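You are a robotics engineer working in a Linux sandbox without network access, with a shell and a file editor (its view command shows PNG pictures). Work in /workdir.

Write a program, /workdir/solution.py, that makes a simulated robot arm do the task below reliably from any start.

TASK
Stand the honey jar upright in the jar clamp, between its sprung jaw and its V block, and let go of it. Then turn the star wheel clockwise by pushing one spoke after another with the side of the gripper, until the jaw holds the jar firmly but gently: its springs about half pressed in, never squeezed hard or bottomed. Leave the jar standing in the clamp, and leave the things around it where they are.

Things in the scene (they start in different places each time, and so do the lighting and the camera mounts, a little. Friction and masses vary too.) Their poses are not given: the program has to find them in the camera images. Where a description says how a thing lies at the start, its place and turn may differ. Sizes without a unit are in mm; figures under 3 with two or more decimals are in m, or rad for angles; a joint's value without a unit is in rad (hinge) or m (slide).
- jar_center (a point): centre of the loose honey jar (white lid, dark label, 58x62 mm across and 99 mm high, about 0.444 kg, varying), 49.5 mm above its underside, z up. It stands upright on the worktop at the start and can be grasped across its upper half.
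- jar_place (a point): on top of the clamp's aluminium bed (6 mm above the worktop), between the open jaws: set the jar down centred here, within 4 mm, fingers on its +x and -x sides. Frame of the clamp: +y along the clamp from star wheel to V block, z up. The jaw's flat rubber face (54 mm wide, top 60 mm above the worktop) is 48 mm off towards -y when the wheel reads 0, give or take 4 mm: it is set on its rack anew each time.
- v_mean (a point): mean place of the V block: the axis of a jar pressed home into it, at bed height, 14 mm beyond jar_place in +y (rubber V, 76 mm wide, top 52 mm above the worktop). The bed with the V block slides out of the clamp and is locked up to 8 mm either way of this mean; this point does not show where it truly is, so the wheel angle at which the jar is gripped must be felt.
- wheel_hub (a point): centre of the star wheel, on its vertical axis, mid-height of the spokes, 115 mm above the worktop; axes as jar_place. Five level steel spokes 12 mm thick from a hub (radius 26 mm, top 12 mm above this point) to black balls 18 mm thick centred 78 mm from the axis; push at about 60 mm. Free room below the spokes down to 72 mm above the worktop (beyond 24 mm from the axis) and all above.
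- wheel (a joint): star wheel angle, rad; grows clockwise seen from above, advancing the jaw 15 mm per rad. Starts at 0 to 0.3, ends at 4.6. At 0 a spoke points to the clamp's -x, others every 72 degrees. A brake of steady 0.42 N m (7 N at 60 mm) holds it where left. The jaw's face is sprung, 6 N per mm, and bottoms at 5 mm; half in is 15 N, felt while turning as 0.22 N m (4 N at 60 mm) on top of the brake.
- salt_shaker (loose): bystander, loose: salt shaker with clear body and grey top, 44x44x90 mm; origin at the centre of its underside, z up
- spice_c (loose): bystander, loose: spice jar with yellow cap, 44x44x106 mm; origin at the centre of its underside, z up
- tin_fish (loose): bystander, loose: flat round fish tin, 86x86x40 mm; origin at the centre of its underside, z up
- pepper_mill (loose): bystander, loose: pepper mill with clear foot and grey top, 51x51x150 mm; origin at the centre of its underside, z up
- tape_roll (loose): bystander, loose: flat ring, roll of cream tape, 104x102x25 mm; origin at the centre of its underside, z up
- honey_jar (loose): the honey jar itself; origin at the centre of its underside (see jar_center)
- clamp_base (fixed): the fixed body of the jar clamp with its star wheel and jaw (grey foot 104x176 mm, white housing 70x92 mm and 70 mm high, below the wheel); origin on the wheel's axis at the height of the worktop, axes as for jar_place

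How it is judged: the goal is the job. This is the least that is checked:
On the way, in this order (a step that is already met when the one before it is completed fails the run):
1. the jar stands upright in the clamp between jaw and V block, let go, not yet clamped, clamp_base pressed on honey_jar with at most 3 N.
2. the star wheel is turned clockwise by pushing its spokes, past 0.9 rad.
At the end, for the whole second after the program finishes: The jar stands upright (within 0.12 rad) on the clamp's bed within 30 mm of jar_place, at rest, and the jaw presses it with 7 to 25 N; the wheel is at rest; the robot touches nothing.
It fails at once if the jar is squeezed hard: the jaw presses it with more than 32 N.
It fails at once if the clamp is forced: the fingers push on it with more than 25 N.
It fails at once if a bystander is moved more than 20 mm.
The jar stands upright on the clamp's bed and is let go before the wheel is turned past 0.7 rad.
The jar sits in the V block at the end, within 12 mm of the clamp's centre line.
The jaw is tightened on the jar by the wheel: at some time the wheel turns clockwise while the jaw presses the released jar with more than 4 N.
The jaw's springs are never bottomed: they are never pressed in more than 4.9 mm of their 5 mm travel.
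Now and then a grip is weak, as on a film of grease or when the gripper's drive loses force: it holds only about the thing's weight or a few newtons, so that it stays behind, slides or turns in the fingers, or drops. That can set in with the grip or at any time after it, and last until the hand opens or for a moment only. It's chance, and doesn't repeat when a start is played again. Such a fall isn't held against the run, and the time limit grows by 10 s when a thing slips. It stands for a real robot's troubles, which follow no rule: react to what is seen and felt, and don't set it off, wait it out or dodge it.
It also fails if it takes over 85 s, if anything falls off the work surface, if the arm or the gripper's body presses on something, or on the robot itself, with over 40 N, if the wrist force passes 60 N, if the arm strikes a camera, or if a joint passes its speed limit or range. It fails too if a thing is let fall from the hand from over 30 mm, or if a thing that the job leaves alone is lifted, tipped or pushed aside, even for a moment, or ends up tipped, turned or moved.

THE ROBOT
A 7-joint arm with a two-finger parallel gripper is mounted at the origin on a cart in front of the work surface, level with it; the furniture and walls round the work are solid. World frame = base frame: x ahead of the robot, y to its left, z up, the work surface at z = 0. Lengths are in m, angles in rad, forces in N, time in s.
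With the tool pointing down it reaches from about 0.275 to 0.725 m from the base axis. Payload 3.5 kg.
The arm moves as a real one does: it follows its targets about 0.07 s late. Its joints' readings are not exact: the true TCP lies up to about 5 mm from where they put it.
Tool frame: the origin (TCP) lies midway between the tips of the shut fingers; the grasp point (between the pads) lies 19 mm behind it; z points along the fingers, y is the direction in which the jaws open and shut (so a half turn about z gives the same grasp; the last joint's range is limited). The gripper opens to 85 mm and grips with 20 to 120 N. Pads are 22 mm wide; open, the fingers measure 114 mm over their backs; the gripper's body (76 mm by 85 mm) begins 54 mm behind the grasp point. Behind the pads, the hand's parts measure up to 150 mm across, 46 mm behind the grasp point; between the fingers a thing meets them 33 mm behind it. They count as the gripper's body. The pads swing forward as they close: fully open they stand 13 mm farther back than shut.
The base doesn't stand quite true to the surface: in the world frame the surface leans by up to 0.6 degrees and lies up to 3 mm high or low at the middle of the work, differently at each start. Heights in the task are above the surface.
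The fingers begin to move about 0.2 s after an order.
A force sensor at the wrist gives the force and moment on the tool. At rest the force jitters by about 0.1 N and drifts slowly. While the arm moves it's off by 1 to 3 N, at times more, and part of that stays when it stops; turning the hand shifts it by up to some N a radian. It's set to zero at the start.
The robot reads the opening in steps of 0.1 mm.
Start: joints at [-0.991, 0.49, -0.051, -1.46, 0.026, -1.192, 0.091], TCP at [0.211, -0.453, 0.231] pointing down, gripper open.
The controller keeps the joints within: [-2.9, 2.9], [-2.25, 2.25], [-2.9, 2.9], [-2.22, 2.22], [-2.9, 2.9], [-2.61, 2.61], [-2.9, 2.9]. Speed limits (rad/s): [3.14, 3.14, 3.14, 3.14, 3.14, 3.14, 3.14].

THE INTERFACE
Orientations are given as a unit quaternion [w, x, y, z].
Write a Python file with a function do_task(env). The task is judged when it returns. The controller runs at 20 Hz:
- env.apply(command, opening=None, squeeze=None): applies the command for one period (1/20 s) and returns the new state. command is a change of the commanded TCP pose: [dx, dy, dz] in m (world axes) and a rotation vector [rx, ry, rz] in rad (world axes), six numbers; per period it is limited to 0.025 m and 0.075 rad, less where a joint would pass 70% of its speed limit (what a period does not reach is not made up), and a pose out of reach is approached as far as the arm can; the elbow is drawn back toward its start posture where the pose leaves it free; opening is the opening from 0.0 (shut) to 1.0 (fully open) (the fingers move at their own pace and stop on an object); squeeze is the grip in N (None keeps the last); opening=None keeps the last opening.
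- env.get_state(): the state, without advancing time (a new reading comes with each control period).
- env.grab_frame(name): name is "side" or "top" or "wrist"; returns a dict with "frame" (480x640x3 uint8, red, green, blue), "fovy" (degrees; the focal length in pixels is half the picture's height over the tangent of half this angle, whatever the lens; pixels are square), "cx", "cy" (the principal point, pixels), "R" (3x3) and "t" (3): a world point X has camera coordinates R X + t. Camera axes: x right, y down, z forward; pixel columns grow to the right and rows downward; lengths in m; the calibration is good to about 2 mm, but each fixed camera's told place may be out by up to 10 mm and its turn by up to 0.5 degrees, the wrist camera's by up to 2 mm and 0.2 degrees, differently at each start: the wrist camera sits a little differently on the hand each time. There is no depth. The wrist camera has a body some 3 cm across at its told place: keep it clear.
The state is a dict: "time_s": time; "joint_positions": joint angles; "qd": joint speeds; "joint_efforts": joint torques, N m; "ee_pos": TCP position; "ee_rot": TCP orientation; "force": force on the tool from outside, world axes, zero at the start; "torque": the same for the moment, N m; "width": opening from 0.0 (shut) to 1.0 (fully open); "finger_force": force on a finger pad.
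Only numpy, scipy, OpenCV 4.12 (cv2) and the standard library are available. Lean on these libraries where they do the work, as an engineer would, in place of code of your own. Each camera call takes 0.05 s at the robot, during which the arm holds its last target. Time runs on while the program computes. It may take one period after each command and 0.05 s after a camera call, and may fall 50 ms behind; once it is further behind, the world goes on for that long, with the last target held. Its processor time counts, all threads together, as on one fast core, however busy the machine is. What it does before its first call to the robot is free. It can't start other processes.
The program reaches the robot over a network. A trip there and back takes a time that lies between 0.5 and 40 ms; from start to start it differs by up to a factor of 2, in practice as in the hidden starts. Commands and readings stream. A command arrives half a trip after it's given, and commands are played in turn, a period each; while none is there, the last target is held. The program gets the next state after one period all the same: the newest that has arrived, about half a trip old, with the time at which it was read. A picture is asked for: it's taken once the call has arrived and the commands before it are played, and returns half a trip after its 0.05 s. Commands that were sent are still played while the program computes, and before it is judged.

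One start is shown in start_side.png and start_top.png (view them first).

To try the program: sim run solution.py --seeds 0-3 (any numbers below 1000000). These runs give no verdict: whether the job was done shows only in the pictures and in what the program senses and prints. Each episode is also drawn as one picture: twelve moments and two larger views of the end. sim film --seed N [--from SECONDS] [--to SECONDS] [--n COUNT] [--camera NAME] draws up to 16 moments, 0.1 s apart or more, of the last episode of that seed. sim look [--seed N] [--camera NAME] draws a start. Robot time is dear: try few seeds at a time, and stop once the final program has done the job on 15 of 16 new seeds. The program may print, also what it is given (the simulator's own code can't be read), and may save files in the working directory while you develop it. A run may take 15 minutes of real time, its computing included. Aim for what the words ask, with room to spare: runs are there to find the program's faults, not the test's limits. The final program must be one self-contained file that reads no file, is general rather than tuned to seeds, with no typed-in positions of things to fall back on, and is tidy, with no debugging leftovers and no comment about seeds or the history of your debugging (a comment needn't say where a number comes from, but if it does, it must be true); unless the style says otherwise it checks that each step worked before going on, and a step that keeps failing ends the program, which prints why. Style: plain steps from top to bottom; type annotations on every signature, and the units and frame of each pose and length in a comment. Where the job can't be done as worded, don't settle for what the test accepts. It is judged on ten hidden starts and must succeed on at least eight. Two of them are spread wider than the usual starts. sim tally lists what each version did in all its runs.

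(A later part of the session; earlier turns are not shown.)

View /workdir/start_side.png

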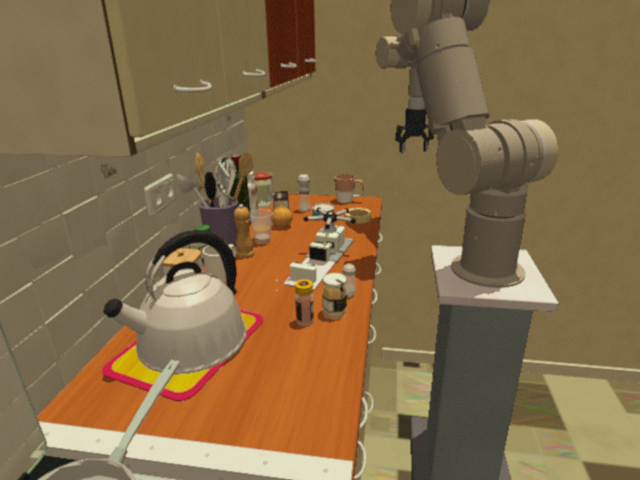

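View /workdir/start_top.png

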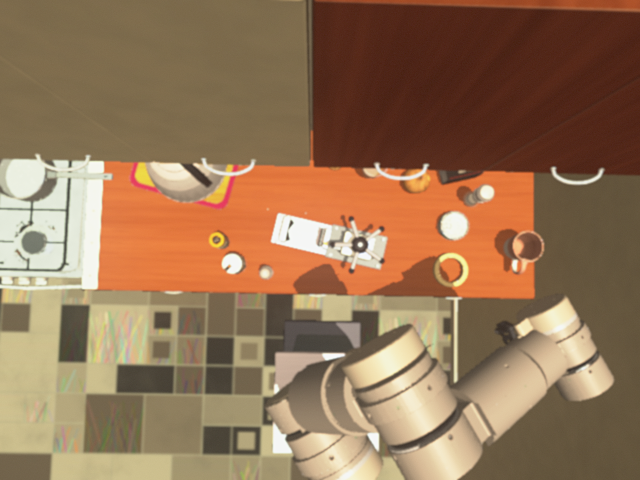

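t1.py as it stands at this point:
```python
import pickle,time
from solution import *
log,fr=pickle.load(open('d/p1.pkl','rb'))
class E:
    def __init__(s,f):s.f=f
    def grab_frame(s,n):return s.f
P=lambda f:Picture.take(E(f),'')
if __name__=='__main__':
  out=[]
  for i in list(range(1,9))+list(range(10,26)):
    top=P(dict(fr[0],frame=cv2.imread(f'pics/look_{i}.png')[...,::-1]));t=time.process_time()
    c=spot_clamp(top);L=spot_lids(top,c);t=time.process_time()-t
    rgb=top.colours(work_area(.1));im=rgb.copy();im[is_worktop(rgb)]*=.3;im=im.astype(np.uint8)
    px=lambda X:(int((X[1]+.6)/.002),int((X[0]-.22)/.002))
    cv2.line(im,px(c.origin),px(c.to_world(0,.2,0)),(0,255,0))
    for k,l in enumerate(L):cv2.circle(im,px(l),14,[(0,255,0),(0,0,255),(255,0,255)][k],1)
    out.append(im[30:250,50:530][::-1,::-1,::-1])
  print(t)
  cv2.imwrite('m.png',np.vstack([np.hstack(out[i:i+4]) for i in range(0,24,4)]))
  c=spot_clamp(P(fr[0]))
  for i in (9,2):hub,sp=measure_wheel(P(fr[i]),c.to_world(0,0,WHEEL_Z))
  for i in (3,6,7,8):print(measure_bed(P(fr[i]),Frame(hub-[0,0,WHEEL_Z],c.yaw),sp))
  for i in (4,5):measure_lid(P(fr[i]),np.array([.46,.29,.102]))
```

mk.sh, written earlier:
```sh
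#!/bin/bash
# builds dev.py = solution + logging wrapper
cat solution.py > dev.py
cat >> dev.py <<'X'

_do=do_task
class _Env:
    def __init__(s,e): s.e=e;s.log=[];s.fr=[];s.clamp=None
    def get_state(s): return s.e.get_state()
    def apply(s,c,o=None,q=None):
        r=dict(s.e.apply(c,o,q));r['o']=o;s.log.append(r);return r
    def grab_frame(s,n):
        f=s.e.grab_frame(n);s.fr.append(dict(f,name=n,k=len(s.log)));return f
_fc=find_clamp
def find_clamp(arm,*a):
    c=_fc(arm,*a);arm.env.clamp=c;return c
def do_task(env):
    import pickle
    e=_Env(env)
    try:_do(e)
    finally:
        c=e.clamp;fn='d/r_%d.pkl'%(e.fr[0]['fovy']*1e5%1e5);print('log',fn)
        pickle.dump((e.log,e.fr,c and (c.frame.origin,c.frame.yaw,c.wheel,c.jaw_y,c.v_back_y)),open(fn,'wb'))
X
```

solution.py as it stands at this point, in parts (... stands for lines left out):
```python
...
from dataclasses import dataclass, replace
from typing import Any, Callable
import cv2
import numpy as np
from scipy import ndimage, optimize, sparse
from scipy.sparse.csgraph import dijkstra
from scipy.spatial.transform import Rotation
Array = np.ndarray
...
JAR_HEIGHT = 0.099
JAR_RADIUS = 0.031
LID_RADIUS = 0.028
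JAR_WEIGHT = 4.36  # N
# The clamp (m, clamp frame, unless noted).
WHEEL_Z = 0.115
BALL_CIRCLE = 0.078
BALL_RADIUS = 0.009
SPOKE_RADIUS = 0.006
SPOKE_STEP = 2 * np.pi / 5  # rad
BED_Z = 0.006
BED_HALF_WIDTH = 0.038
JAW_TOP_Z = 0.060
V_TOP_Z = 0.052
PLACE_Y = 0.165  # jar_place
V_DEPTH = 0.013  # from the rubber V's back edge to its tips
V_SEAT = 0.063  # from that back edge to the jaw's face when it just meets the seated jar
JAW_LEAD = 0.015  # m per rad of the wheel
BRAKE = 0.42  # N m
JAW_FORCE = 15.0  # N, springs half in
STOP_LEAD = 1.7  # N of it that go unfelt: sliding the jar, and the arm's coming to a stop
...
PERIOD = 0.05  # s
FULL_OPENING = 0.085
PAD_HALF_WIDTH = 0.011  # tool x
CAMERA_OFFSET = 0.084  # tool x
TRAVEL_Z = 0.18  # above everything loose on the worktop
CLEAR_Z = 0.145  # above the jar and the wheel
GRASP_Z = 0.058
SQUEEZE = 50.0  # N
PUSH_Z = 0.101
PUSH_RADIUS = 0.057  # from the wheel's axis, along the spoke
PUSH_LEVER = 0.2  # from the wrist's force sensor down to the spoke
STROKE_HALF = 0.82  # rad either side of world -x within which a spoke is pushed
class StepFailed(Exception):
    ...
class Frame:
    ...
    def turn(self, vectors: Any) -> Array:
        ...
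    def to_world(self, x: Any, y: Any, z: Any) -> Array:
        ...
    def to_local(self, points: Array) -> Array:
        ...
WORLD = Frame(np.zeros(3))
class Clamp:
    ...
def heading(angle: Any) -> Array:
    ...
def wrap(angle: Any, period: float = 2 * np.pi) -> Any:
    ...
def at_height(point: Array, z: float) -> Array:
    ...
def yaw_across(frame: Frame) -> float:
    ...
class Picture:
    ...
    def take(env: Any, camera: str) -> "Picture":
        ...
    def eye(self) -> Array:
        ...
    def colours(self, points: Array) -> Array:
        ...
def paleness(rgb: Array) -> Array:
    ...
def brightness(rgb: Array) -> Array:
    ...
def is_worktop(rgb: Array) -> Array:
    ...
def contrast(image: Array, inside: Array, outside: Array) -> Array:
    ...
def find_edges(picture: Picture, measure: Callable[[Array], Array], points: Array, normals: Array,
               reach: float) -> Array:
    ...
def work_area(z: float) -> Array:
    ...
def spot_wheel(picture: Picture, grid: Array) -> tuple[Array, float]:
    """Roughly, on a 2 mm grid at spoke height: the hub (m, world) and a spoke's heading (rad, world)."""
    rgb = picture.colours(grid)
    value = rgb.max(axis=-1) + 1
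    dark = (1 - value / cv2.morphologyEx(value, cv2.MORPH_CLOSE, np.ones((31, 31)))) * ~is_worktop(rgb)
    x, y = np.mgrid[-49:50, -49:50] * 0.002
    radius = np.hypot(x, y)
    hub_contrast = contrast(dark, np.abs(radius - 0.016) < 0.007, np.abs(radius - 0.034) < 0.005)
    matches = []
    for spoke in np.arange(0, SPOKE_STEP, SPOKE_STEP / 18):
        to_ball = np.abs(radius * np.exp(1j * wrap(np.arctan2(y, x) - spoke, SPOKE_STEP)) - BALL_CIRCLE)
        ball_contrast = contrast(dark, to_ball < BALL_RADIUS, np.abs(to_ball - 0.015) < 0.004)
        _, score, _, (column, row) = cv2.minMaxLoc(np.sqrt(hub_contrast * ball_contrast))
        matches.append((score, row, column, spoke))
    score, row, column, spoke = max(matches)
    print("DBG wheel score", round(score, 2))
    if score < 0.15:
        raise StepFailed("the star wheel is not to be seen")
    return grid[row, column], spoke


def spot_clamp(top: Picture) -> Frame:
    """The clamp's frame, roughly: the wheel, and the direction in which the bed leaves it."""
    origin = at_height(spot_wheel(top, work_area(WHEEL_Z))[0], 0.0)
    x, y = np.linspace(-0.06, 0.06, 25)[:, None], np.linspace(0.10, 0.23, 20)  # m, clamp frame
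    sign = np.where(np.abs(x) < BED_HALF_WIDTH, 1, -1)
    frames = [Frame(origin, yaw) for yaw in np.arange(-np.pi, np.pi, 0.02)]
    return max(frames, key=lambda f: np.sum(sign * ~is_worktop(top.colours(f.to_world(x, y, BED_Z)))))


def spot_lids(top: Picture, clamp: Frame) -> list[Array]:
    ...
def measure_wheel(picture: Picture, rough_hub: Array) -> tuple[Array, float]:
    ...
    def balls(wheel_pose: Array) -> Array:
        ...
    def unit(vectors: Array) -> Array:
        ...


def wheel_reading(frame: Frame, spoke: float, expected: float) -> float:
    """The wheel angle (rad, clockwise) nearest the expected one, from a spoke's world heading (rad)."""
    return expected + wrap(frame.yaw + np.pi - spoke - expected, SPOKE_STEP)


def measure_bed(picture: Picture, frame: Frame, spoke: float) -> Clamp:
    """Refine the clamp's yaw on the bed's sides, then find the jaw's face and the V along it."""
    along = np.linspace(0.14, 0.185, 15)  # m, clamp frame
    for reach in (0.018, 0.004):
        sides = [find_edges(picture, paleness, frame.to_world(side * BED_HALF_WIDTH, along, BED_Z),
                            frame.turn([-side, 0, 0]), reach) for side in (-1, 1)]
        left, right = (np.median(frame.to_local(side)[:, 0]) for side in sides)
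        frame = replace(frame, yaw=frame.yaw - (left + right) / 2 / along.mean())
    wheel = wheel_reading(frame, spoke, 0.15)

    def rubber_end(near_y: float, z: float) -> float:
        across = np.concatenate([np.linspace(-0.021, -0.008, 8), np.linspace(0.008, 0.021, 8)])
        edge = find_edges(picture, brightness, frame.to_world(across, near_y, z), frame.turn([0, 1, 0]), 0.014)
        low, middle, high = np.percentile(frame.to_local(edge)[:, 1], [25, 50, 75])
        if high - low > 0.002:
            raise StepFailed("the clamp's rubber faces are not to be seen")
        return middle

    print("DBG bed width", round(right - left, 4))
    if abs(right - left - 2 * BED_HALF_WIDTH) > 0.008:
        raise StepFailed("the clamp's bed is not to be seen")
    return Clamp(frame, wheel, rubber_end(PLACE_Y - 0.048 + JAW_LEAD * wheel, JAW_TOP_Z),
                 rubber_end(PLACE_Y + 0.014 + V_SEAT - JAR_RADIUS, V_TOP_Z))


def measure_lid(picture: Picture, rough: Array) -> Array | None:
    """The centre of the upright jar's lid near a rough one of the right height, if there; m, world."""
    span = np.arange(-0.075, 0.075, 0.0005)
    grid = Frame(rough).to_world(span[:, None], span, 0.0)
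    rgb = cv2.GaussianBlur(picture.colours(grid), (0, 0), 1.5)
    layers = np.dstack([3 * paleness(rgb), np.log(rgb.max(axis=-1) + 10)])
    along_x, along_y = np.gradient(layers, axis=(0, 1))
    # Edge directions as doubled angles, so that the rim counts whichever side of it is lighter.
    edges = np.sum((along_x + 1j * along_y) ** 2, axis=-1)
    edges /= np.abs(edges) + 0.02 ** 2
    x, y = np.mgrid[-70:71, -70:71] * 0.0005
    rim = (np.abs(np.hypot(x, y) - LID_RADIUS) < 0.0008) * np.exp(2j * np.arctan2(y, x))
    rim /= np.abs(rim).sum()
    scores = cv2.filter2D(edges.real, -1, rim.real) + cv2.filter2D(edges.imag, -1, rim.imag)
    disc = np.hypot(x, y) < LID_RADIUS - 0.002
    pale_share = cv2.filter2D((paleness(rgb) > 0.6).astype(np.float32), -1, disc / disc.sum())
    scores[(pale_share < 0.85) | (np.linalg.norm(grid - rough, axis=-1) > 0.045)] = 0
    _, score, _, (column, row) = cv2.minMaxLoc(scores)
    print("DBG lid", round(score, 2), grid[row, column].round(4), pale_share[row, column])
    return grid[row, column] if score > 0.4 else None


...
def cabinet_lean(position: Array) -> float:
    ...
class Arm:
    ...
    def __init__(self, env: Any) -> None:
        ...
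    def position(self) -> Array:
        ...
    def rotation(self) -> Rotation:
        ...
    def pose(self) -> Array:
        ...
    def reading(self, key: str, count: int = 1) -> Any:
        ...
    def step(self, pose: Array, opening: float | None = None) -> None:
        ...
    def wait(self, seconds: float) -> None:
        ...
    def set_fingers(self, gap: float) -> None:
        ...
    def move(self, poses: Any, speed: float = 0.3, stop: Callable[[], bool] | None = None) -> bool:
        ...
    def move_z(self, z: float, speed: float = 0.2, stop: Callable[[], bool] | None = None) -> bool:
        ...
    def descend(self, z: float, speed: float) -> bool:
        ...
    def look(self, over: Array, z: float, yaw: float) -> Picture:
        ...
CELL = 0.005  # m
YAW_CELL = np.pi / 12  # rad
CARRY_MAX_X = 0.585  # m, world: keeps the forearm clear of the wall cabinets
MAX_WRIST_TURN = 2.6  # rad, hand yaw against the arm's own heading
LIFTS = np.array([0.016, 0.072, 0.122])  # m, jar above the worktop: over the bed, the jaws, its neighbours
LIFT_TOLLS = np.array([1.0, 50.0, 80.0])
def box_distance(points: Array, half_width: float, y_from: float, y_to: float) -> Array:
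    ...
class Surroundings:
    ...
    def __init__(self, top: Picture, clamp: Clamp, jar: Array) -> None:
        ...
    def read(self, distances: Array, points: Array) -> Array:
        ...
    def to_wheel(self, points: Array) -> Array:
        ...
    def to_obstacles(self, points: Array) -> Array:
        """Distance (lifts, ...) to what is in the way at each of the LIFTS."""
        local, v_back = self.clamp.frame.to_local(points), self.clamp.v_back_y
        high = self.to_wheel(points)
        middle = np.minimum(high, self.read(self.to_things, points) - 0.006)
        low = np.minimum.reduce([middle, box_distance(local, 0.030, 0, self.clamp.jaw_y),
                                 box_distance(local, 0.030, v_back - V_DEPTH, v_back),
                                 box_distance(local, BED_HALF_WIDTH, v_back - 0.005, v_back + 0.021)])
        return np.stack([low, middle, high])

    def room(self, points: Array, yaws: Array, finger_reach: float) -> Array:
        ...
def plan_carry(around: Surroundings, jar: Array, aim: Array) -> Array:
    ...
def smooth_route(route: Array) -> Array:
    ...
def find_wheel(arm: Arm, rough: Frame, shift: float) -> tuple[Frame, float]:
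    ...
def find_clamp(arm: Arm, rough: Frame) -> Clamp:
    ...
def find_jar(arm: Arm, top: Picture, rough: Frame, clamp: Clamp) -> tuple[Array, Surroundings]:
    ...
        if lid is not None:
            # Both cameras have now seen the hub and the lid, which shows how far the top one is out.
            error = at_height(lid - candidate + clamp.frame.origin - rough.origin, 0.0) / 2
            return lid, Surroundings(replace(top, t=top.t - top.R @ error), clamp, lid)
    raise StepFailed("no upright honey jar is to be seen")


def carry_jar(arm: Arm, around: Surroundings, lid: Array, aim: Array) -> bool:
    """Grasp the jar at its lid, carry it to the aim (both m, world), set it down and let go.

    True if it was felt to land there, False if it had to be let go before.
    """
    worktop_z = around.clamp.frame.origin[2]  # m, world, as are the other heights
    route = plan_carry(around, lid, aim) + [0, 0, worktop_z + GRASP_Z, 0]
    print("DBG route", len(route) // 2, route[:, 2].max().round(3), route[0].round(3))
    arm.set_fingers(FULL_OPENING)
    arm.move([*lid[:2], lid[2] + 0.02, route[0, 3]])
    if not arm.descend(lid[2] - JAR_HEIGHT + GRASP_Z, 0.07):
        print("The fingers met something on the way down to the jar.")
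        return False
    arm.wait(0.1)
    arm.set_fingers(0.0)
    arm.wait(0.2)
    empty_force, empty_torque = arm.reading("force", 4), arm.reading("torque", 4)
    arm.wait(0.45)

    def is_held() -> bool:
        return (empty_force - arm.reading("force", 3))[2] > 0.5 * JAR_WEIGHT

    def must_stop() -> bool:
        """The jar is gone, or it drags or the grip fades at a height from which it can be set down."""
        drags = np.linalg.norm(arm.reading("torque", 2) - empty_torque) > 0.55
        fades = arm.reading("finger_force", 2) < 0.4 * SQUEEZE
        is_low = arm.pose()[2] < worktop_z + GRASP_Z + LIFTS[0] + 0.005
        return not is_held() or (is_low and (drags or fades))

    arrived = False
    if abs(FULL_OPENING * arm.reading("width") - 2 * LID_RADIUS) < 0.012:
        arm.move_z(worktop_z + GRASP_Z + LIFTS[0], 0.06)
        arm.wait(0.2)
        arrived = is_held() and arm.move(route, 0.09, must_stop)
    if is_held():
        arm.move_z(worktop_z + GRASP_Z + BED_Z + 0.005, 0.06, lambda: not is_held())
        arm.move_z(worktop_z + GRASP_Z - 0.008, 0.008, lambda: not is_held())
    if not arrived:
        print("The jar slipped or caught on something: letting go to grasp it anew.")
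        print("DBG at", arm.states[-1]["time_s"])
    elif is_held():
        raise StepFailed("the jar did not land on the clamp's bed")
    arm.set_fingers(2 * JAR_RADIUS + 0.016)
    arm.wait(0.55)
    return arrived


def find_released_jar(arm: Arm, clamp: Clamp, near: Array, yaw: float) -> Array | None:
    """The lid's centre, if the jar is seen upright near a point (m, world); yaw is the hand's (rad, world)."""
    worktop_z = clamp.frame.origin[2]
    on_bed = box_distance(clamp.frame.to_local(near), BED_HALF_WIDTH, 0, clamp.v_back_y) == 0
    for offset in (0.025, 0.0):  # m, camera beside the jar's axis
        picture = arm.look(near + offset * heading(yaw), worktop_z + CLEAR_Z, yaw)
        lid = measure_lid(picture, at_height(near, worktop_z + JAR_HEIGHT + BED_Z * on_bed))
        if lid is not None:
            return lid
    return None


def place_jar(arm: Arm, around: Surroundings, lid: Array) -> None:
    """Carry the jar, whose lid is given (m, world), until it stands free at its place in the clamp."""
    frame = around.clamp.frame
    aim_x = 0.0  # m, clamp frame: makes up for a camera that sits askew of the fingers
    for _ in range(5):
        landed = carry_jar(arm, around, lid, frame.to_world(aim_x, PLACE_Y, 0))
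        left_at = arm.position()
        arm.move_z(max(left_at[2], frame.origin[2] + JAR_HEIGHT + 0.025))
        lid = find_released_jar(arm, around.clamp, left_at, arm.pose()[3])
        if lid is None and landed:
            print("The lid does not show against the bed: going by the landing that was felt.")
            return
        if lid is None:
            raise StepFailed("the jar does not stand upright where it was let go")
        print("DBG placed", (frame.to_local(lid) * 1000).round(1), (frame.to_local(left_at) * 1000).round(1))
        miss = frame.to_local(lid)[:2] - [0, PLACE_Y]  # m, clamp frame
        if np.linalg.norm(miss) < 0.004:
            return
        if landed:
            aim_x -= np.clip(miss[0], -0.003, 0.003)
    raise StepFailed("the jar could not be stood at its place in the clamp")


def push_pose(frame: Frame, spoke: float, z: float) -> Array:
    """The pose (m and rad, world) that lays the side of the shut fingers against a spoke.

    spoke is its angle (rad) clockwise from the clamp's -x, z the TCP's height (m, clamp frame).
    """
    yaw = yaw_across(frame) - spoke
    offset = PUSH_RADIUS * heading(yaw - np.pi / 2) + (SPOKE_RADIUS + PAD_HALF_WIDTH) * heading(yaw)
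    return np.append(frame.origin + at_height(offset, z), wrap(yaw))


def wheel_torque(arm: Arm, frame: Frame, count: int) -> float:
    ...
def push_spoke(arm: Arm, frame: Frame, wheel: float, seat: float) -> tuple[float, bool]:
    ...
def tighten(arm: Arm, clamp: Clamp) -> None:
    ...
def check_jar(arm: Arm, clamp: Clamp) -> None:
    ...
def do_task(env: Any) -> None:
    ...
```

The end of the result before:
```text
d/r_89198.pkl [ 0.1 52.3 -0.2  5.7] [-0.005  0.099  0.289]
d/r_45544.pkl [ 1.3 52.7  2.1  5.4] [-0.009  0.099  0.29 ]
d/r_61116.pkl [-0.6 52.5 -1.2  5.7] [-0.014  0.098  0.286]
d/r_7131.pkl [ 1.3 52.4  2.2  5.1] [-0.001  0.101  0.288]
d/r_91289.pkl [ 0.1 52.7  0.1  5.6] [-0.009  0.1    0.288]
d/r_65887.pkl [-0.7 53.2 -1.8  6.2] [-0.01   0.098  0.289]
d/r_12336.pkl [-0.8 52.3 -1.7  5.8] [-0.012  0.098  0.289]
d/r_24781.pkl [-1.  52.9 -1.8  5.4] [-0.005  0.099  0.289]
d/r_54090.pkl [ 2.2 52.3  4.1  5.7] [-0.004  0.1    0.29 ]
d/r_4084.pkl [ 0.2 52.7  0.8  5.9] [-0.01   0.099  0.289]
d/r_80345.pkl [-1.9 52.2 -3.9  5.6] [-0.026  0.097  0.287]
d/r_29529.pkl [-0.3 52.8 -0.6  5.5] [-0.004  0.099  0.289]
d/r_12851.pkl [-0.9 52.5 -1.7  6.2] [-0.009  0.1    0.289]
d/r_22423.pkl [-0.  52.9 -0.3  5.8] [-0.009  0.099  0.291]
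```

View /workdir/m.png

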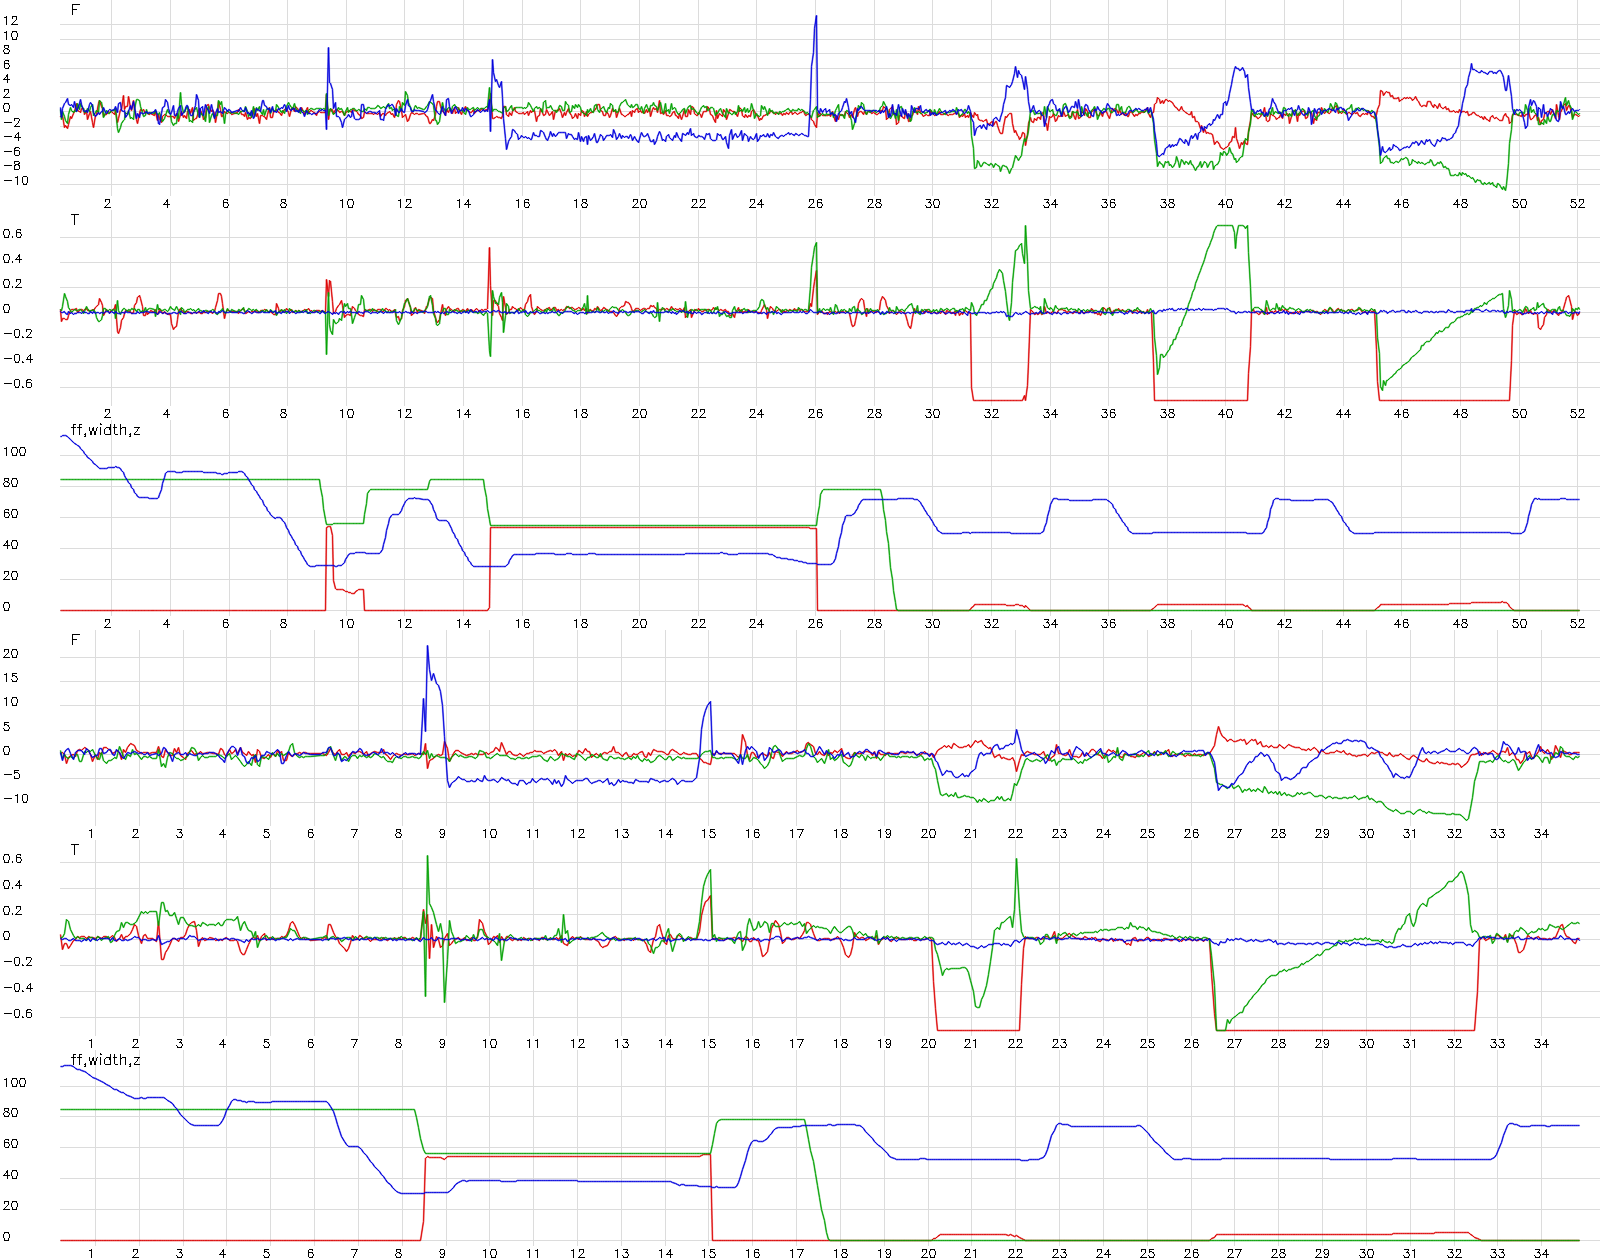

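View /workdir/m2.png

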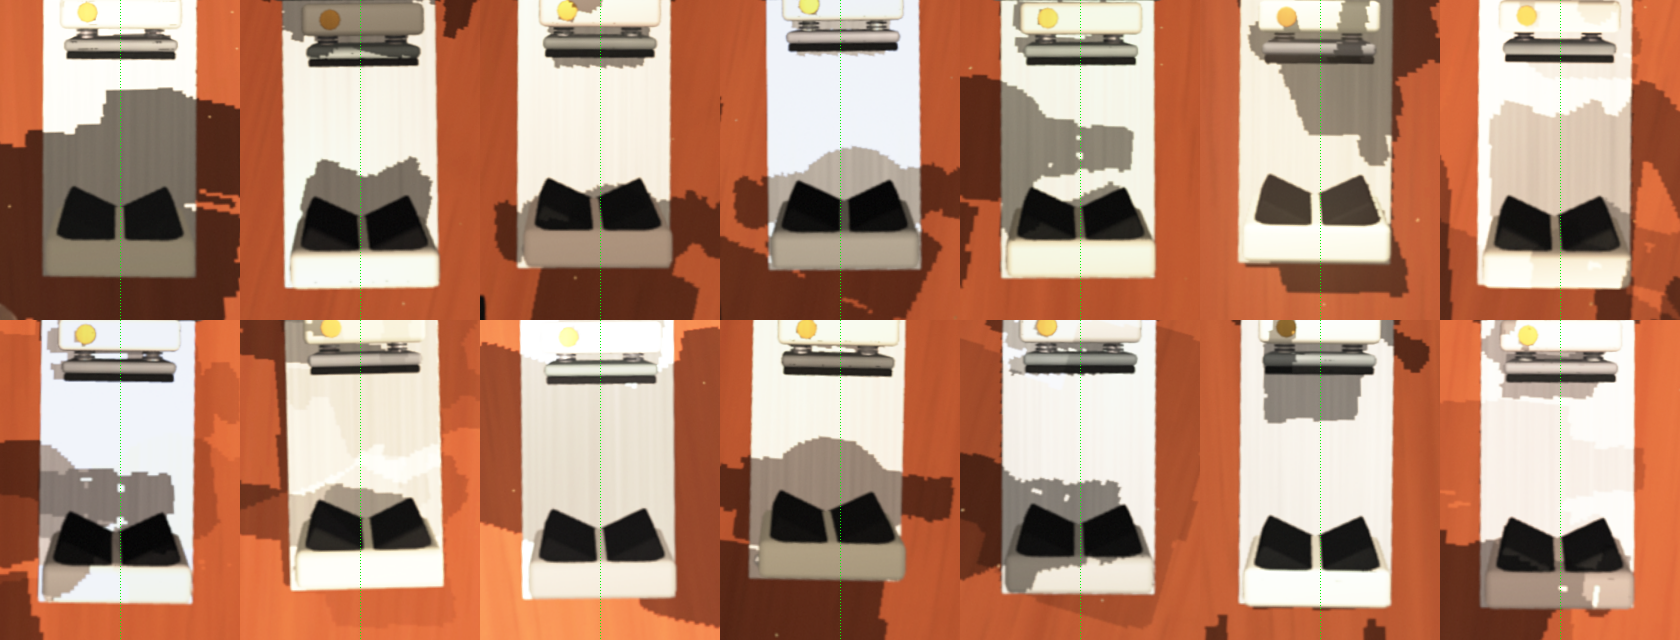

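```bash
cd /workdir; python3 - <<'E'
s=open('solution.py').read()
def rep(a,b):
    global s
    assert s.count(a)==1,a
    s=s.replace(a,b)
rep("BED_HALF_WIDTH = 0.038\n","BED_HALF_WIDTH = 0.046\nJAW_HALF_WIDTH = 0.027\n")
rep("V_TOP_Z = ","V_HALF_WIDTH = 0.038\nV_TOP_Z = ")
rep("box_distance(local, BED_HALF_WIDTH, v_back - 0.005","box_distance(local, V_HALF_WIDTH, v_back - 0.005")
rep("np.linspace(-0.06, 0.06, 25)","np.linspace(-0.07, 0.07, 29)")
a=s.index("def measure_bed");b=s.index("def measure_lid")
s=s[:a]+'''def centre_on(picture: Picture, measure: Callable[[Array], Array], frame: Frame, half_width: float, y: Array,
              z: float, reach: float) -> Frame:
    """Turn the frame until its y axis halves a part out of whose sides measure rises; m, clamp frame."""
    sides = [find_edges(picture, measure, frame.to_world(side * half_width, y, z), frame.turn([side, 0, 0]), reach)
             for side in (-1, 1)]
    left, right = (np.median(frame.to_local(side)[:, 0]) for side in sides)
    print("DBG width", round(right - left, 4), round((right + left) / 2, 4))
    if abs(right - left - 2 * half_width) > 0.006:
        raise StepFailed("the sides of the clamp's bed or jaw are not to be seen")
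    return replace(frame, yaw=frame.yaw - (left + right) / 2 / y.mean())


def rubber_edge(picture: Picture, frame: Frame, near_y: float, z: float) -> float:
    """The y at which the top of a black rubber part ends; m, clamp frame."""
    x = np.concatenate([np.linspace(-0.021, -0.008, 8), np.linspace(0.008, 0.021, 8)])
    edge = find_edges(picture, brightness, frame.to_world(x, near_y, z), frame.turn([0, 1, 0]), 0.016)
    low, middle, high = np.percentile(frame.to_local(edge)[:, 1], [25, 50, 75])
    if high - low > 0.002:
        raise StepFailed("the clamp's rubber faces are not to be seen")
    return middle


def measure_bed(picture: Picture, frame: Frame, spoke: float) -> Clamp:
    """The clamp, from a frame centred on its wheel and a spoke's heading (rad, world)."""
    frame = centre_on(picture, lambda rgb: -paleness(rgb), frame, BED_HALF_WIDTH, np.linspace(0.14, 0.185, 15),
                      BED_Z, 0.018)
    jaw_y = rubber_edge(picture, frame, PLACE_Y - 0.048 + JAW_LEAD * wheel_reading(frame, spoke, 0.15), JAW_TOP_Z)
    frame = centre_on(picture, brightness, frame, JAW_HALF_WIDTH, jaw_y - np.linspace(0.001, 0.003, 5),
                      JAW_TOP_Z, 0.006)
    v_back_y = rubber_edge(picture, frame, PLACE_Y + 0.014 + V_SEAT - JAR_RADIUS, V_TOP_Z)
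    return Clamp(frame, wheel_reading(frame, spoke, 0.15), jaw_y, v_back_y)


'''+s[b:]
a=s.index("def carry_jar");b=s.index("def push_pose")
s=s[:a]+'''def look_at_jar(arm: Arm, clamp: Clamp, near: Array, yaw: float) -> Array | None:
    """The lid's centre, if the jar is seen upright near a point (m, world); yaw is the hand's (rad, world)."""
    worktop_z = clamp.frame.origin[2]
    on_bed = box_distance(clamp.frame.to_local(near), BED_HALF_WIDTH, 0, clamp.v_back_y) == 0
    for offset in (0.025, 0.0):  # m, camera beside the jar's axis
        picture = arm.look(near + offset * heading(yaw), worktop_z + CLEAR_Z, yaw)
        lid = measure_lid(picture, at_height(near, worktop_z + JAR_HEIGHT + BED_Z * on_bed))
        if lid is not None:
            return lid
    return None


class Grip:
    """What is felt of the jar in the hand. Make it while the hand is still empty."""

    def __init__(self, arm: Arm) -> None:
        self.arm = arm
        self.empty_force, self.empty_torque = arm.reading("force", 4), arm.reading("torque", 4)
        self.least_weight = 0.4 * JAR_WEIGHT  # N

    def weight(self, count: int = 3) -> float:
        """The load (N) that hangs on the hand."""
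        return (self.empty_force - self.arm.reading("force", count))[2]

    def is_unloaded(self) -> bool:
        return self.weight() < self.least_weight

    def is_troubled(self) -> bool:
        """Whether the jar drags on something or the fingers are losing force."""
        return (np.linalg.norm(self.arm.reading("torque", 2) - self.empty_torque) > 0.45
                or self.arm.reading("finger_force", 2) < 0.6 * SQUEEZE)


def pick_up(arm: Arm, lid: Array, yaw: float) -> Grip | None:
    """Grasp the jar at its lid (m and rad, world) and lift it to the lowest of the LIFTS, if it will come."""
    grasp_z = lid[2] - JAR_HEIGHT + GRASP_Z  # m, world
    arm.set_fingers(FULL_OPENING)
    arm.move([*lid[:2], lid[2] + 0.02, yaw])
    if not arm.descend(grasp_z, 0.07):
        print("The fingers met something on the way down to the jar.")
        return None
    arm.wait(0.1)
    arm.set_fingers(0.0)
    arm.wait(0.2)
    grip = Grip(arm)
    arm.wait(0.45)
    if abs(FULL_OPENING * arm.reading("width") - 2 * LID_RADIUS) > 0.012:
        print("The fingers did not close on the jar.")
        return None
    # End on a downward move: fingers that have only slid up a standing jar then feel no weight.
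    arm.move_z(grasp_z + LIFTS[0] + 0.002, 0.06)
    arm.move_z(grasp_z + LIFTS[0])
    arm.wait(0.2)
    print("DBG weight", round(grip.weight(5), 2))
    if grip.is_unloaded():
        print("The jar stayed behind.")
        return None
    grip.least_weight = 0.6 * grip.weight(5)
    return grip


def carry(arm: Arm, grip: Grip, route: Array, worktop_z: float) -> bool:
    """Follow a route from plan_carry over the worktop (m, world). False if the grip gave way."""
    poses = route + [0, 0, worktop_z + GRASP_Z, 0]

    def must_stop() -> bool:
        can_set_down = arm.pose()[2] < worktop_z + GRASP_Z + LIFTS[0] + 0.01
        return grip.is_unloaded() or (can_set_down and grip.is_troubled())

    while not arm.move(poses, 0.09, must_stop):
        arm.wait(0.25)  # the sensor is only sure at rest
        if must_stop():
            print("The jar slipped or caught on something.")
            print("DBG at", arm.states[-1]["time_s"])
            return False
        nearest = np.linalg.norm((poses - arm.pose()) * [1, 1, 0, 0.02], axis=1).argmin()
        poses = poses[nearest:]
    return True


def set_down(arm: Arm, grip: Grip, worktop_z: float) -> None:
    """Lower the jar until its weight is off the hand, on the bed or the worktop (m, world)."""
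    for z, speed in ((BED_Z + 0.005, 0.06), (-0.008, 0.008)):  # m above the worktop, m/s
        if grip.is_unloaded() and grip.weight() < 0.3 * JAR_WEIGHT:
            return
        if not arm.move_z(worktop_z + GRASP_Z + z, speed, lambda: grip.weight(2) < 0.2 * JAR_WEIGHT):
            return
    raise StepFailed("the jar was not felt to land")


def place_jar(arm: Arm, around: Surroundings, lid: Array) -> None:
    """Carry the jar, whose lid is given (m, world), until it stands free at its place in the clamp."""
    clamp, frame = around.clamp, around.clamp.frame
    worktop_z = frame.origin[2]  # m, world
    aim = frame.to_world(0, PLACE_Y, 0)  # m, world
    for _ in range(5):
        route = plan_carry(around, lid, aim)
        yaw = route[0, 3]
        print("DBG route", len(route) // 2, route[:, 2].max(), route[0].round(3))
        if abs(yaw - arm.yaw) > 0.5:
            # The camera's own errors cancel only if the jar is seen as it will be grasped.
            seen = look_at_jar(arm, clamp, lid, yaw)
            lid = lid if seen is None else seen

        arrived = False
        grip = pick_up(arm, lid, yaw)
        if grip is not None:
            arrived = carry(arm, grip, route, worktop_z)
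            set_down(arm, grip, worktop_z)
        arm.set_fingers(2 * JAR_RADIUS + 0.016)
        arm.wait(0.55)
        left_at = arm.position()
        arm.move_z(max(left_at[2], worktop_z + JAR_HEIGHT + 0.025), 0.12)

        lid = look_at_jar(arm, clamp, left_at, arm.yaw)
        if lid is None and arrived:
            print("The lid does not show against the bed: going by the landing that was felt.")
            return
        if lid is None:
            raise StepFailed("the jar does not stand upright where it was let go")
        print("DBG placed", (frame.to_local(lid) * 1000).round(1), (frame.to_local(left_at) * 1000).round(1))
        miss = frame.to_local(lid)[:2] - [0, PLACE_Y]  # m, clamp frame
        if np.linalg.norm(miss) < 0.004:
            return
        if arrived:
            aim = aim - frame.turn([np.clip(miss[0], -0.003, 0.003), 0, 0])
        print("The jar is not at its place yet: grasping it anew.")
    raise StepFailed("the jar could not be stood at its place in the clamp")


'''+s[b:]
s=s.replace("find_released_jar","look_at_jar")
rep("if grip.is_unloaded() and grip.weight() <","if grip.weight() <")
open('solution.py','w').write(s)
E
cat > t5.py <<'E'
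from t1 import *
import glob,os
for fn in sorted(glob.glob('d/r_*.pkl'),key=os.path.getmtime):
    log,fr,c=pickle.load(open(fn,'rb'));ro=spot_clamp(P(fr[0]));hub,sp=measure_wheel(P(fr[1]),ro.to_world(0,0,WHEEL_Z))
    k=measure_bed(P(fr[2]),Frame(hub-[0,0,WHEEL_Z],ro.yaw),sp);print('w0 %.3f J %.1f V %.1f'%(k.wheel,(k.jaw_y-.015*k.wheel+.048)*1e3,k.v_back_y*1e3-46))
E
python3 t5.py | grep -v wheel | paste - - -
```

```text
DBG width 0.093 0.0002	DBG width 0.0523 -0.0003	w0 0.273 J 162.4 V 164.8
DBG width 0.0932 -0.0017	DBG width 0.0527 0.0	w0 0.255 J 166.2 V 170.2
DBG width 0.0929 -0.0016	DBG width 0.0525 0.0002	w0 0.183 J 163.1 V 159.9
DBG width 0.0929 -0.0029	DBG width 0.0525 -0.0003	w0 0.058 J 161.9 V 160.8
DBG width 0.0932 0.0007	DBG width 0.0527 0.0	w0 0.199 J 166.4 V 164.7
DBG width 0.0924 0.0023	DBG width 0.0533 -0.0001	w0 0.181 J 166.2 V 157.2
DBG width 0.0929 -0.0003	DBG width 0.0522 -0.0001	w0 0.257 J 164.2 V 170.5
DBG width 0.0933 0.0006	DBG width 0.053 -0.0003	w0 0.261 J 163.8 V 167.7
DBG width 0.0931 0.0029	DBG width 0.0525 0.0001	w0 0.234 J 160.4 V 159.7
DBG width 0.0928 0.0022	DBG width 0.0527 -0.0002	w0 0.194 J 165.9 V 165.6
DBG width 0.0923 0.004	DBG width 0.0522 -0.0001	w0 0.012 J 164.6 V 156.3
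DBG width 0.0931 0.0012	DBG width 0.0528 -0.0002	w0 0.101 J 162.2 V 163.2
DBG width 0.0926 0.0021	DBG width 0.0525 -0.0004	w0 0.086 J 163.2 V 169.9
DBG width 0.0931 -0.0011	DBG width 0.0528 -0.0001	w0 0.009 J 168.1 V 170.9
```

```bash
cd /workdir; python3 - <<'E'
s=open('solution.py').read()
a=s.index("def centre_on");b=s.index("def rubber_edge");s=s[:a]+s[b:]
a=s.index("    frame = centre_on(picture, lambda");b=s.index("def measure_lid")
s=s[:a]+'''    y = np.linspace(0.14, 0.185, 15)  # m, clamp frame
    sides = [find_edges(picture, paleness, frame.to_world(side * BED_HALF_WIDTH, y, BED_Z),
                        frame.turn([-side, 0, 0]), 0.016) for side in (-1, 1)]
    left, right = (np.median(frame.to_local(side)[:, 0]) for side in sides)
    if abs(right - left - 2 * BED_HALF_WIDTH) > 0.006:
        raise StepFailed("the clamp's bed is not to be seen")
    frame = replace(frame, yaw=frame.yaw - (left + right) / 2 / y.mean())
    wheel = wheel_reading(frame, spoke, 0.15)
    jaw_y = rubber_edge(picture, frame, PLACE_Y - 0.048 + JAW_LEAD * wheel, JAW_TOP_Z)
    v_back_y = rubber_edge(picture, frame, PLACE_Y + 0.014 + V_SEAT - JAR_RADIUS, V_TOP_Z)
    return Clamp(frame, wheel, jaw_y, v_back_y)


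'''+s[b:]
s=s.replace("JAW_HALF_WIDTH = 0.027\n","")
open('solution.py','w').write(s)
E
./mk.sh; cp dev.py slip.py; cat >> slip.py <<'E'
_ap=_Env.apply
def _a(s,c,o=None,q=None):
    if s.log and s.clamp and not getattr(s,'done',0) and s.log[-1]['finger_force']>40:
        s.n=getattr(s,'n',0)+1
        x,y,_=s.clamp.frame.to_local(s.log[-1]['ee_pos'])
        mode={24781:0,54090:1,12851:2,29529:3}[int(abs(s.fr[0]['t'][0])*1e8%1e5)]
        if [s.n>70,y<.18 and abs(x)<.088,y<.18 and abs(x)<.072,y<.18 and abs(x)<.045][mode]:
            s.done=1;o=s.log[-1]['width']+.025;print('FAKE slip',mode,s.log[-1]['time_s'])
    return _ap(s,c,o,q)
_Env.apply=_a
E
sim run slip.py --seeds 24,25,28,30 | grep -v -e 'wheel score' -e 'wheel fit' -e printed
```

```text
seed 24: ran (52.08 s, 0.23 s of it while the program computed)
  peaks (forces smoothed over 0.04 s; joint_speed as a share of its limit): {'wrist_N': 14.59, 'joint_speed': 0.3}
    DBG lid 0.97 [0.4415 0.1735 0.0954] 0.94736844
    DBG route 77 0.016 [ 0.442  0.174  0.016 -1.577]
    DBG weight 4.89
    FAKE slip 0 11.6833
    The jar slipped or caught on something.
    DBG at 12.2333
    DBG lid 0.97 [0.5773 0.0315 0.0954] 0.946662
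    DBG placed [131.3 301.7  99. ] [129.3 301.7  56.3]
    The jar is not at its place yet: grasping it anew.
    DBG route 48 0.016 [ 0.577  0.032  0.016 -1.577]
    DBG weight 5.09
    DBG lid 0.83 [ 0.4474 -0.104   0.1014] 0.94713295
    DBG placed [  2.2 165.4 105. ] [  0.2 165.4  64.5]
    DBG seat 2.32
    DBG stroke 0.828 0.0 0.44
    DBG stroke 2.076 -0.5 0.466
    DBG stroke 2.684 13.7 0.428
    DBG lid 0.72 [ 0.4467 -0.0863  0.1014] 0.94713295
    DBG final [0.0015 0.0015 0.105 ]
    The jar stands in the V with the jaw's springs about half in.
    log d/r_24781.pkl
seed 25: ran (67.29 s, 0.27 s of it while the program computed)
  peaks (forces smoothed over 0.04 s; joint_speed as a share of its limit): {'wrist_N': 18.02, 'joint_speed': 0.31}
    DBG lid 0.97 [0.405  0.194  0.0997] 0.9514895
    DBG route 85 0.016 [ 0.405  0.194  0.016 -1.65 ]
    DBG weight 3.56
    FAKE slip 1 14.575
    The jar slipped or caught on something.
    DBG at 15.125
    DBG lid 0.97 [ 0.5132 -0.1382  0.0997] 0.94689745
    DBG placed [ 75.8 154.4  99. ] [ 54.1 155.2  63.2]
    The jar is not at its place yet: grasping it anew.
    DBG route 15 0.016 [ 0.513 -0.138  0.016 -1.65 ]
    DBG weight 3.48
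    DBG lid 0.74 [ 0.4335 -0.1207  0.1057] 0.9453668
    DBG placed [ -5.1 165.5 105. ] [ -0.6 165.4  63.5]
    The jar is not at its place yet: grasping it anew.
    DBG route 1 0.016 [ 0.433 -0.121  0.016 -1.65 ]
    DBG weight 3.24
    DBG lid 0.81 [ 0.4434 -0.1221  0.1057] 0.9454845
    DBG placed [  4.9 164.9 105. ] [  2.9 165.3  62.6]
    The jar is not at its place yet: grasping it anew.
    DBG route 1 0.016 [ 0.443 -0.122  0.016 -1.65 ]
    DBG weight 3.55
    DBG lid 0.81 [ 0.4398 -0.1226  0.1057] 0.9454845
    DBG placed [  1.3 164.2 105. ] [  0.2 165.6  63.2]
    DBG seat 2.02
    DBG stroke 0.755 0.0 0.437
    DBG stroke 2.004 0.0 0.44
    DBG stroke 2.348 13.5 0.42
    DBG lid 0.73 [ 0.4407 -0.1105  0.1057] 0.9459555
    DBG final [0.0013 0.0026 0.105 ]
    The jar stands in the V with the jaw's springs about half in.
    log d/r_54090.pkl
seed 28: ran (62.48 s, 0.51 s of it while the program computed)
  peaks (forces smoothed over 0.04 s; joint_speed as a share of its limit): {'wrist_N': 12.85, 'joint_speed': 0.32}
    DBG lid 0.99 [0.425  0.3435 0.0995] 0.9536089
    DBG route 100 0.016 [0.425 0.344 0.016 0.235]
    DBG lid 0.94 [0.4255 0.3445 0.0995] 0.95349115
    DBG weight -0.78
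    The jar stayed behind.
    DBG lid 0.95 [0.4251 0.3437 0.0995] 0.9536089
    DBG placed [-198.6  506.4   99. ] [-198.4  507.5   73.7]
    The jar is not at its place yet: grasping it anew.
    DBG route 100 0.016 [0.425 0.344 0.016 0.235]
    DBG weight 4.42
    FAKE slip 3 27.175
    The jar slipped or caught on something.
    DBG at 27.675
    DBG lid 0.75 [ 0.5022 -0.0432  0.1055] 0.9509008
    DBG placed [-14.4 157.6 105. ] [-15.4 157.3  74.4]
    The jar is not at its place yet: grasping it anew.
    DBG route 1 0.016 [ 0.502 -0.043  0.016 -1.86 ]
    DBG weight 4.48
    DBG lid 0.82 [ 0.5189 -0.041   0.1055] 0.951254
    DBG placed [  1.  164.4 105. ] [  0.2 165.3  62.9]
    DBG seat 2.133
    DBG stroke 0.544 -0.2 0.434
    DBG stroke 1.788 0.7 0.45
    DBG stroke 2.384 13.5 0.439
    DBG lid 0.65 [ 0.5231 -0.031   0.1055] 0.9518427
    DBG final [ 0.0022 -0.002   0.105 ]
    The jar stands in the V with the jaw's springs about half in.
    log d/r_29529.pkl
seed 30: ran (51.43 s, 0.22 s of it while the program computed)
  peaks (forces smoothed over 0.04 s; joint_speed as a share of its limit): {'wrist_N': 11.43, 'joint_speed': 0.32}
    DBG lid 0.97 [0.429  0.33   0.0963] 0.95761216
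    DBG route 73 0.016 [ 0.429  0.33   0.016 -1.787]
    DBG weight 3.97
    FAKE slip 2 14.375
    The jar slipped or caught on something.
    DBG at 14.875
    DBG lid 0.82 [0.4956 0.066  0.1023] 0.95243144
    DBG placed [ 37.9 160.1 105. ] [ 39.9 160.5  74.9]
    The jar is not at its place yet: grasping it anew.
    DBG route 8 0.016 [ 0.496  0.066  0.016 -1.525]
    DBG weight 3.76
    DBG lid 0.72 [0.457  0.0692 0.1023] 0.95325565
    DBG placed [ -0.5 165.  105. ] [-1.000e-01  1.645e+02  6.340e+01]
    DBG seat 2.51
    DBG stroke 0.877 0.6 0.422
    DBG stroke 2.146 0.1 0.432
    DBG stroke 2.894 13.6 0.437
    DBG lid 0.71 [0.4587 0.0911 0.1023] 0.95278466
    DBG final [0.0021 0.0029 0.105 ]
    The jar stands in the V with the jaw's springs about half in.
    log d/r_12851.pkl
seed 24 drawn, picture: /workdir/pics/film_26_24.png
seed 25 drawn, picture: /workdir/pics/film_26_25.png
seed 28 drawn, picture: /workdir/pics/film_26_28.png
seed 30 drawn, picture: /workdir/pics/film_26_30.png
4 run
```

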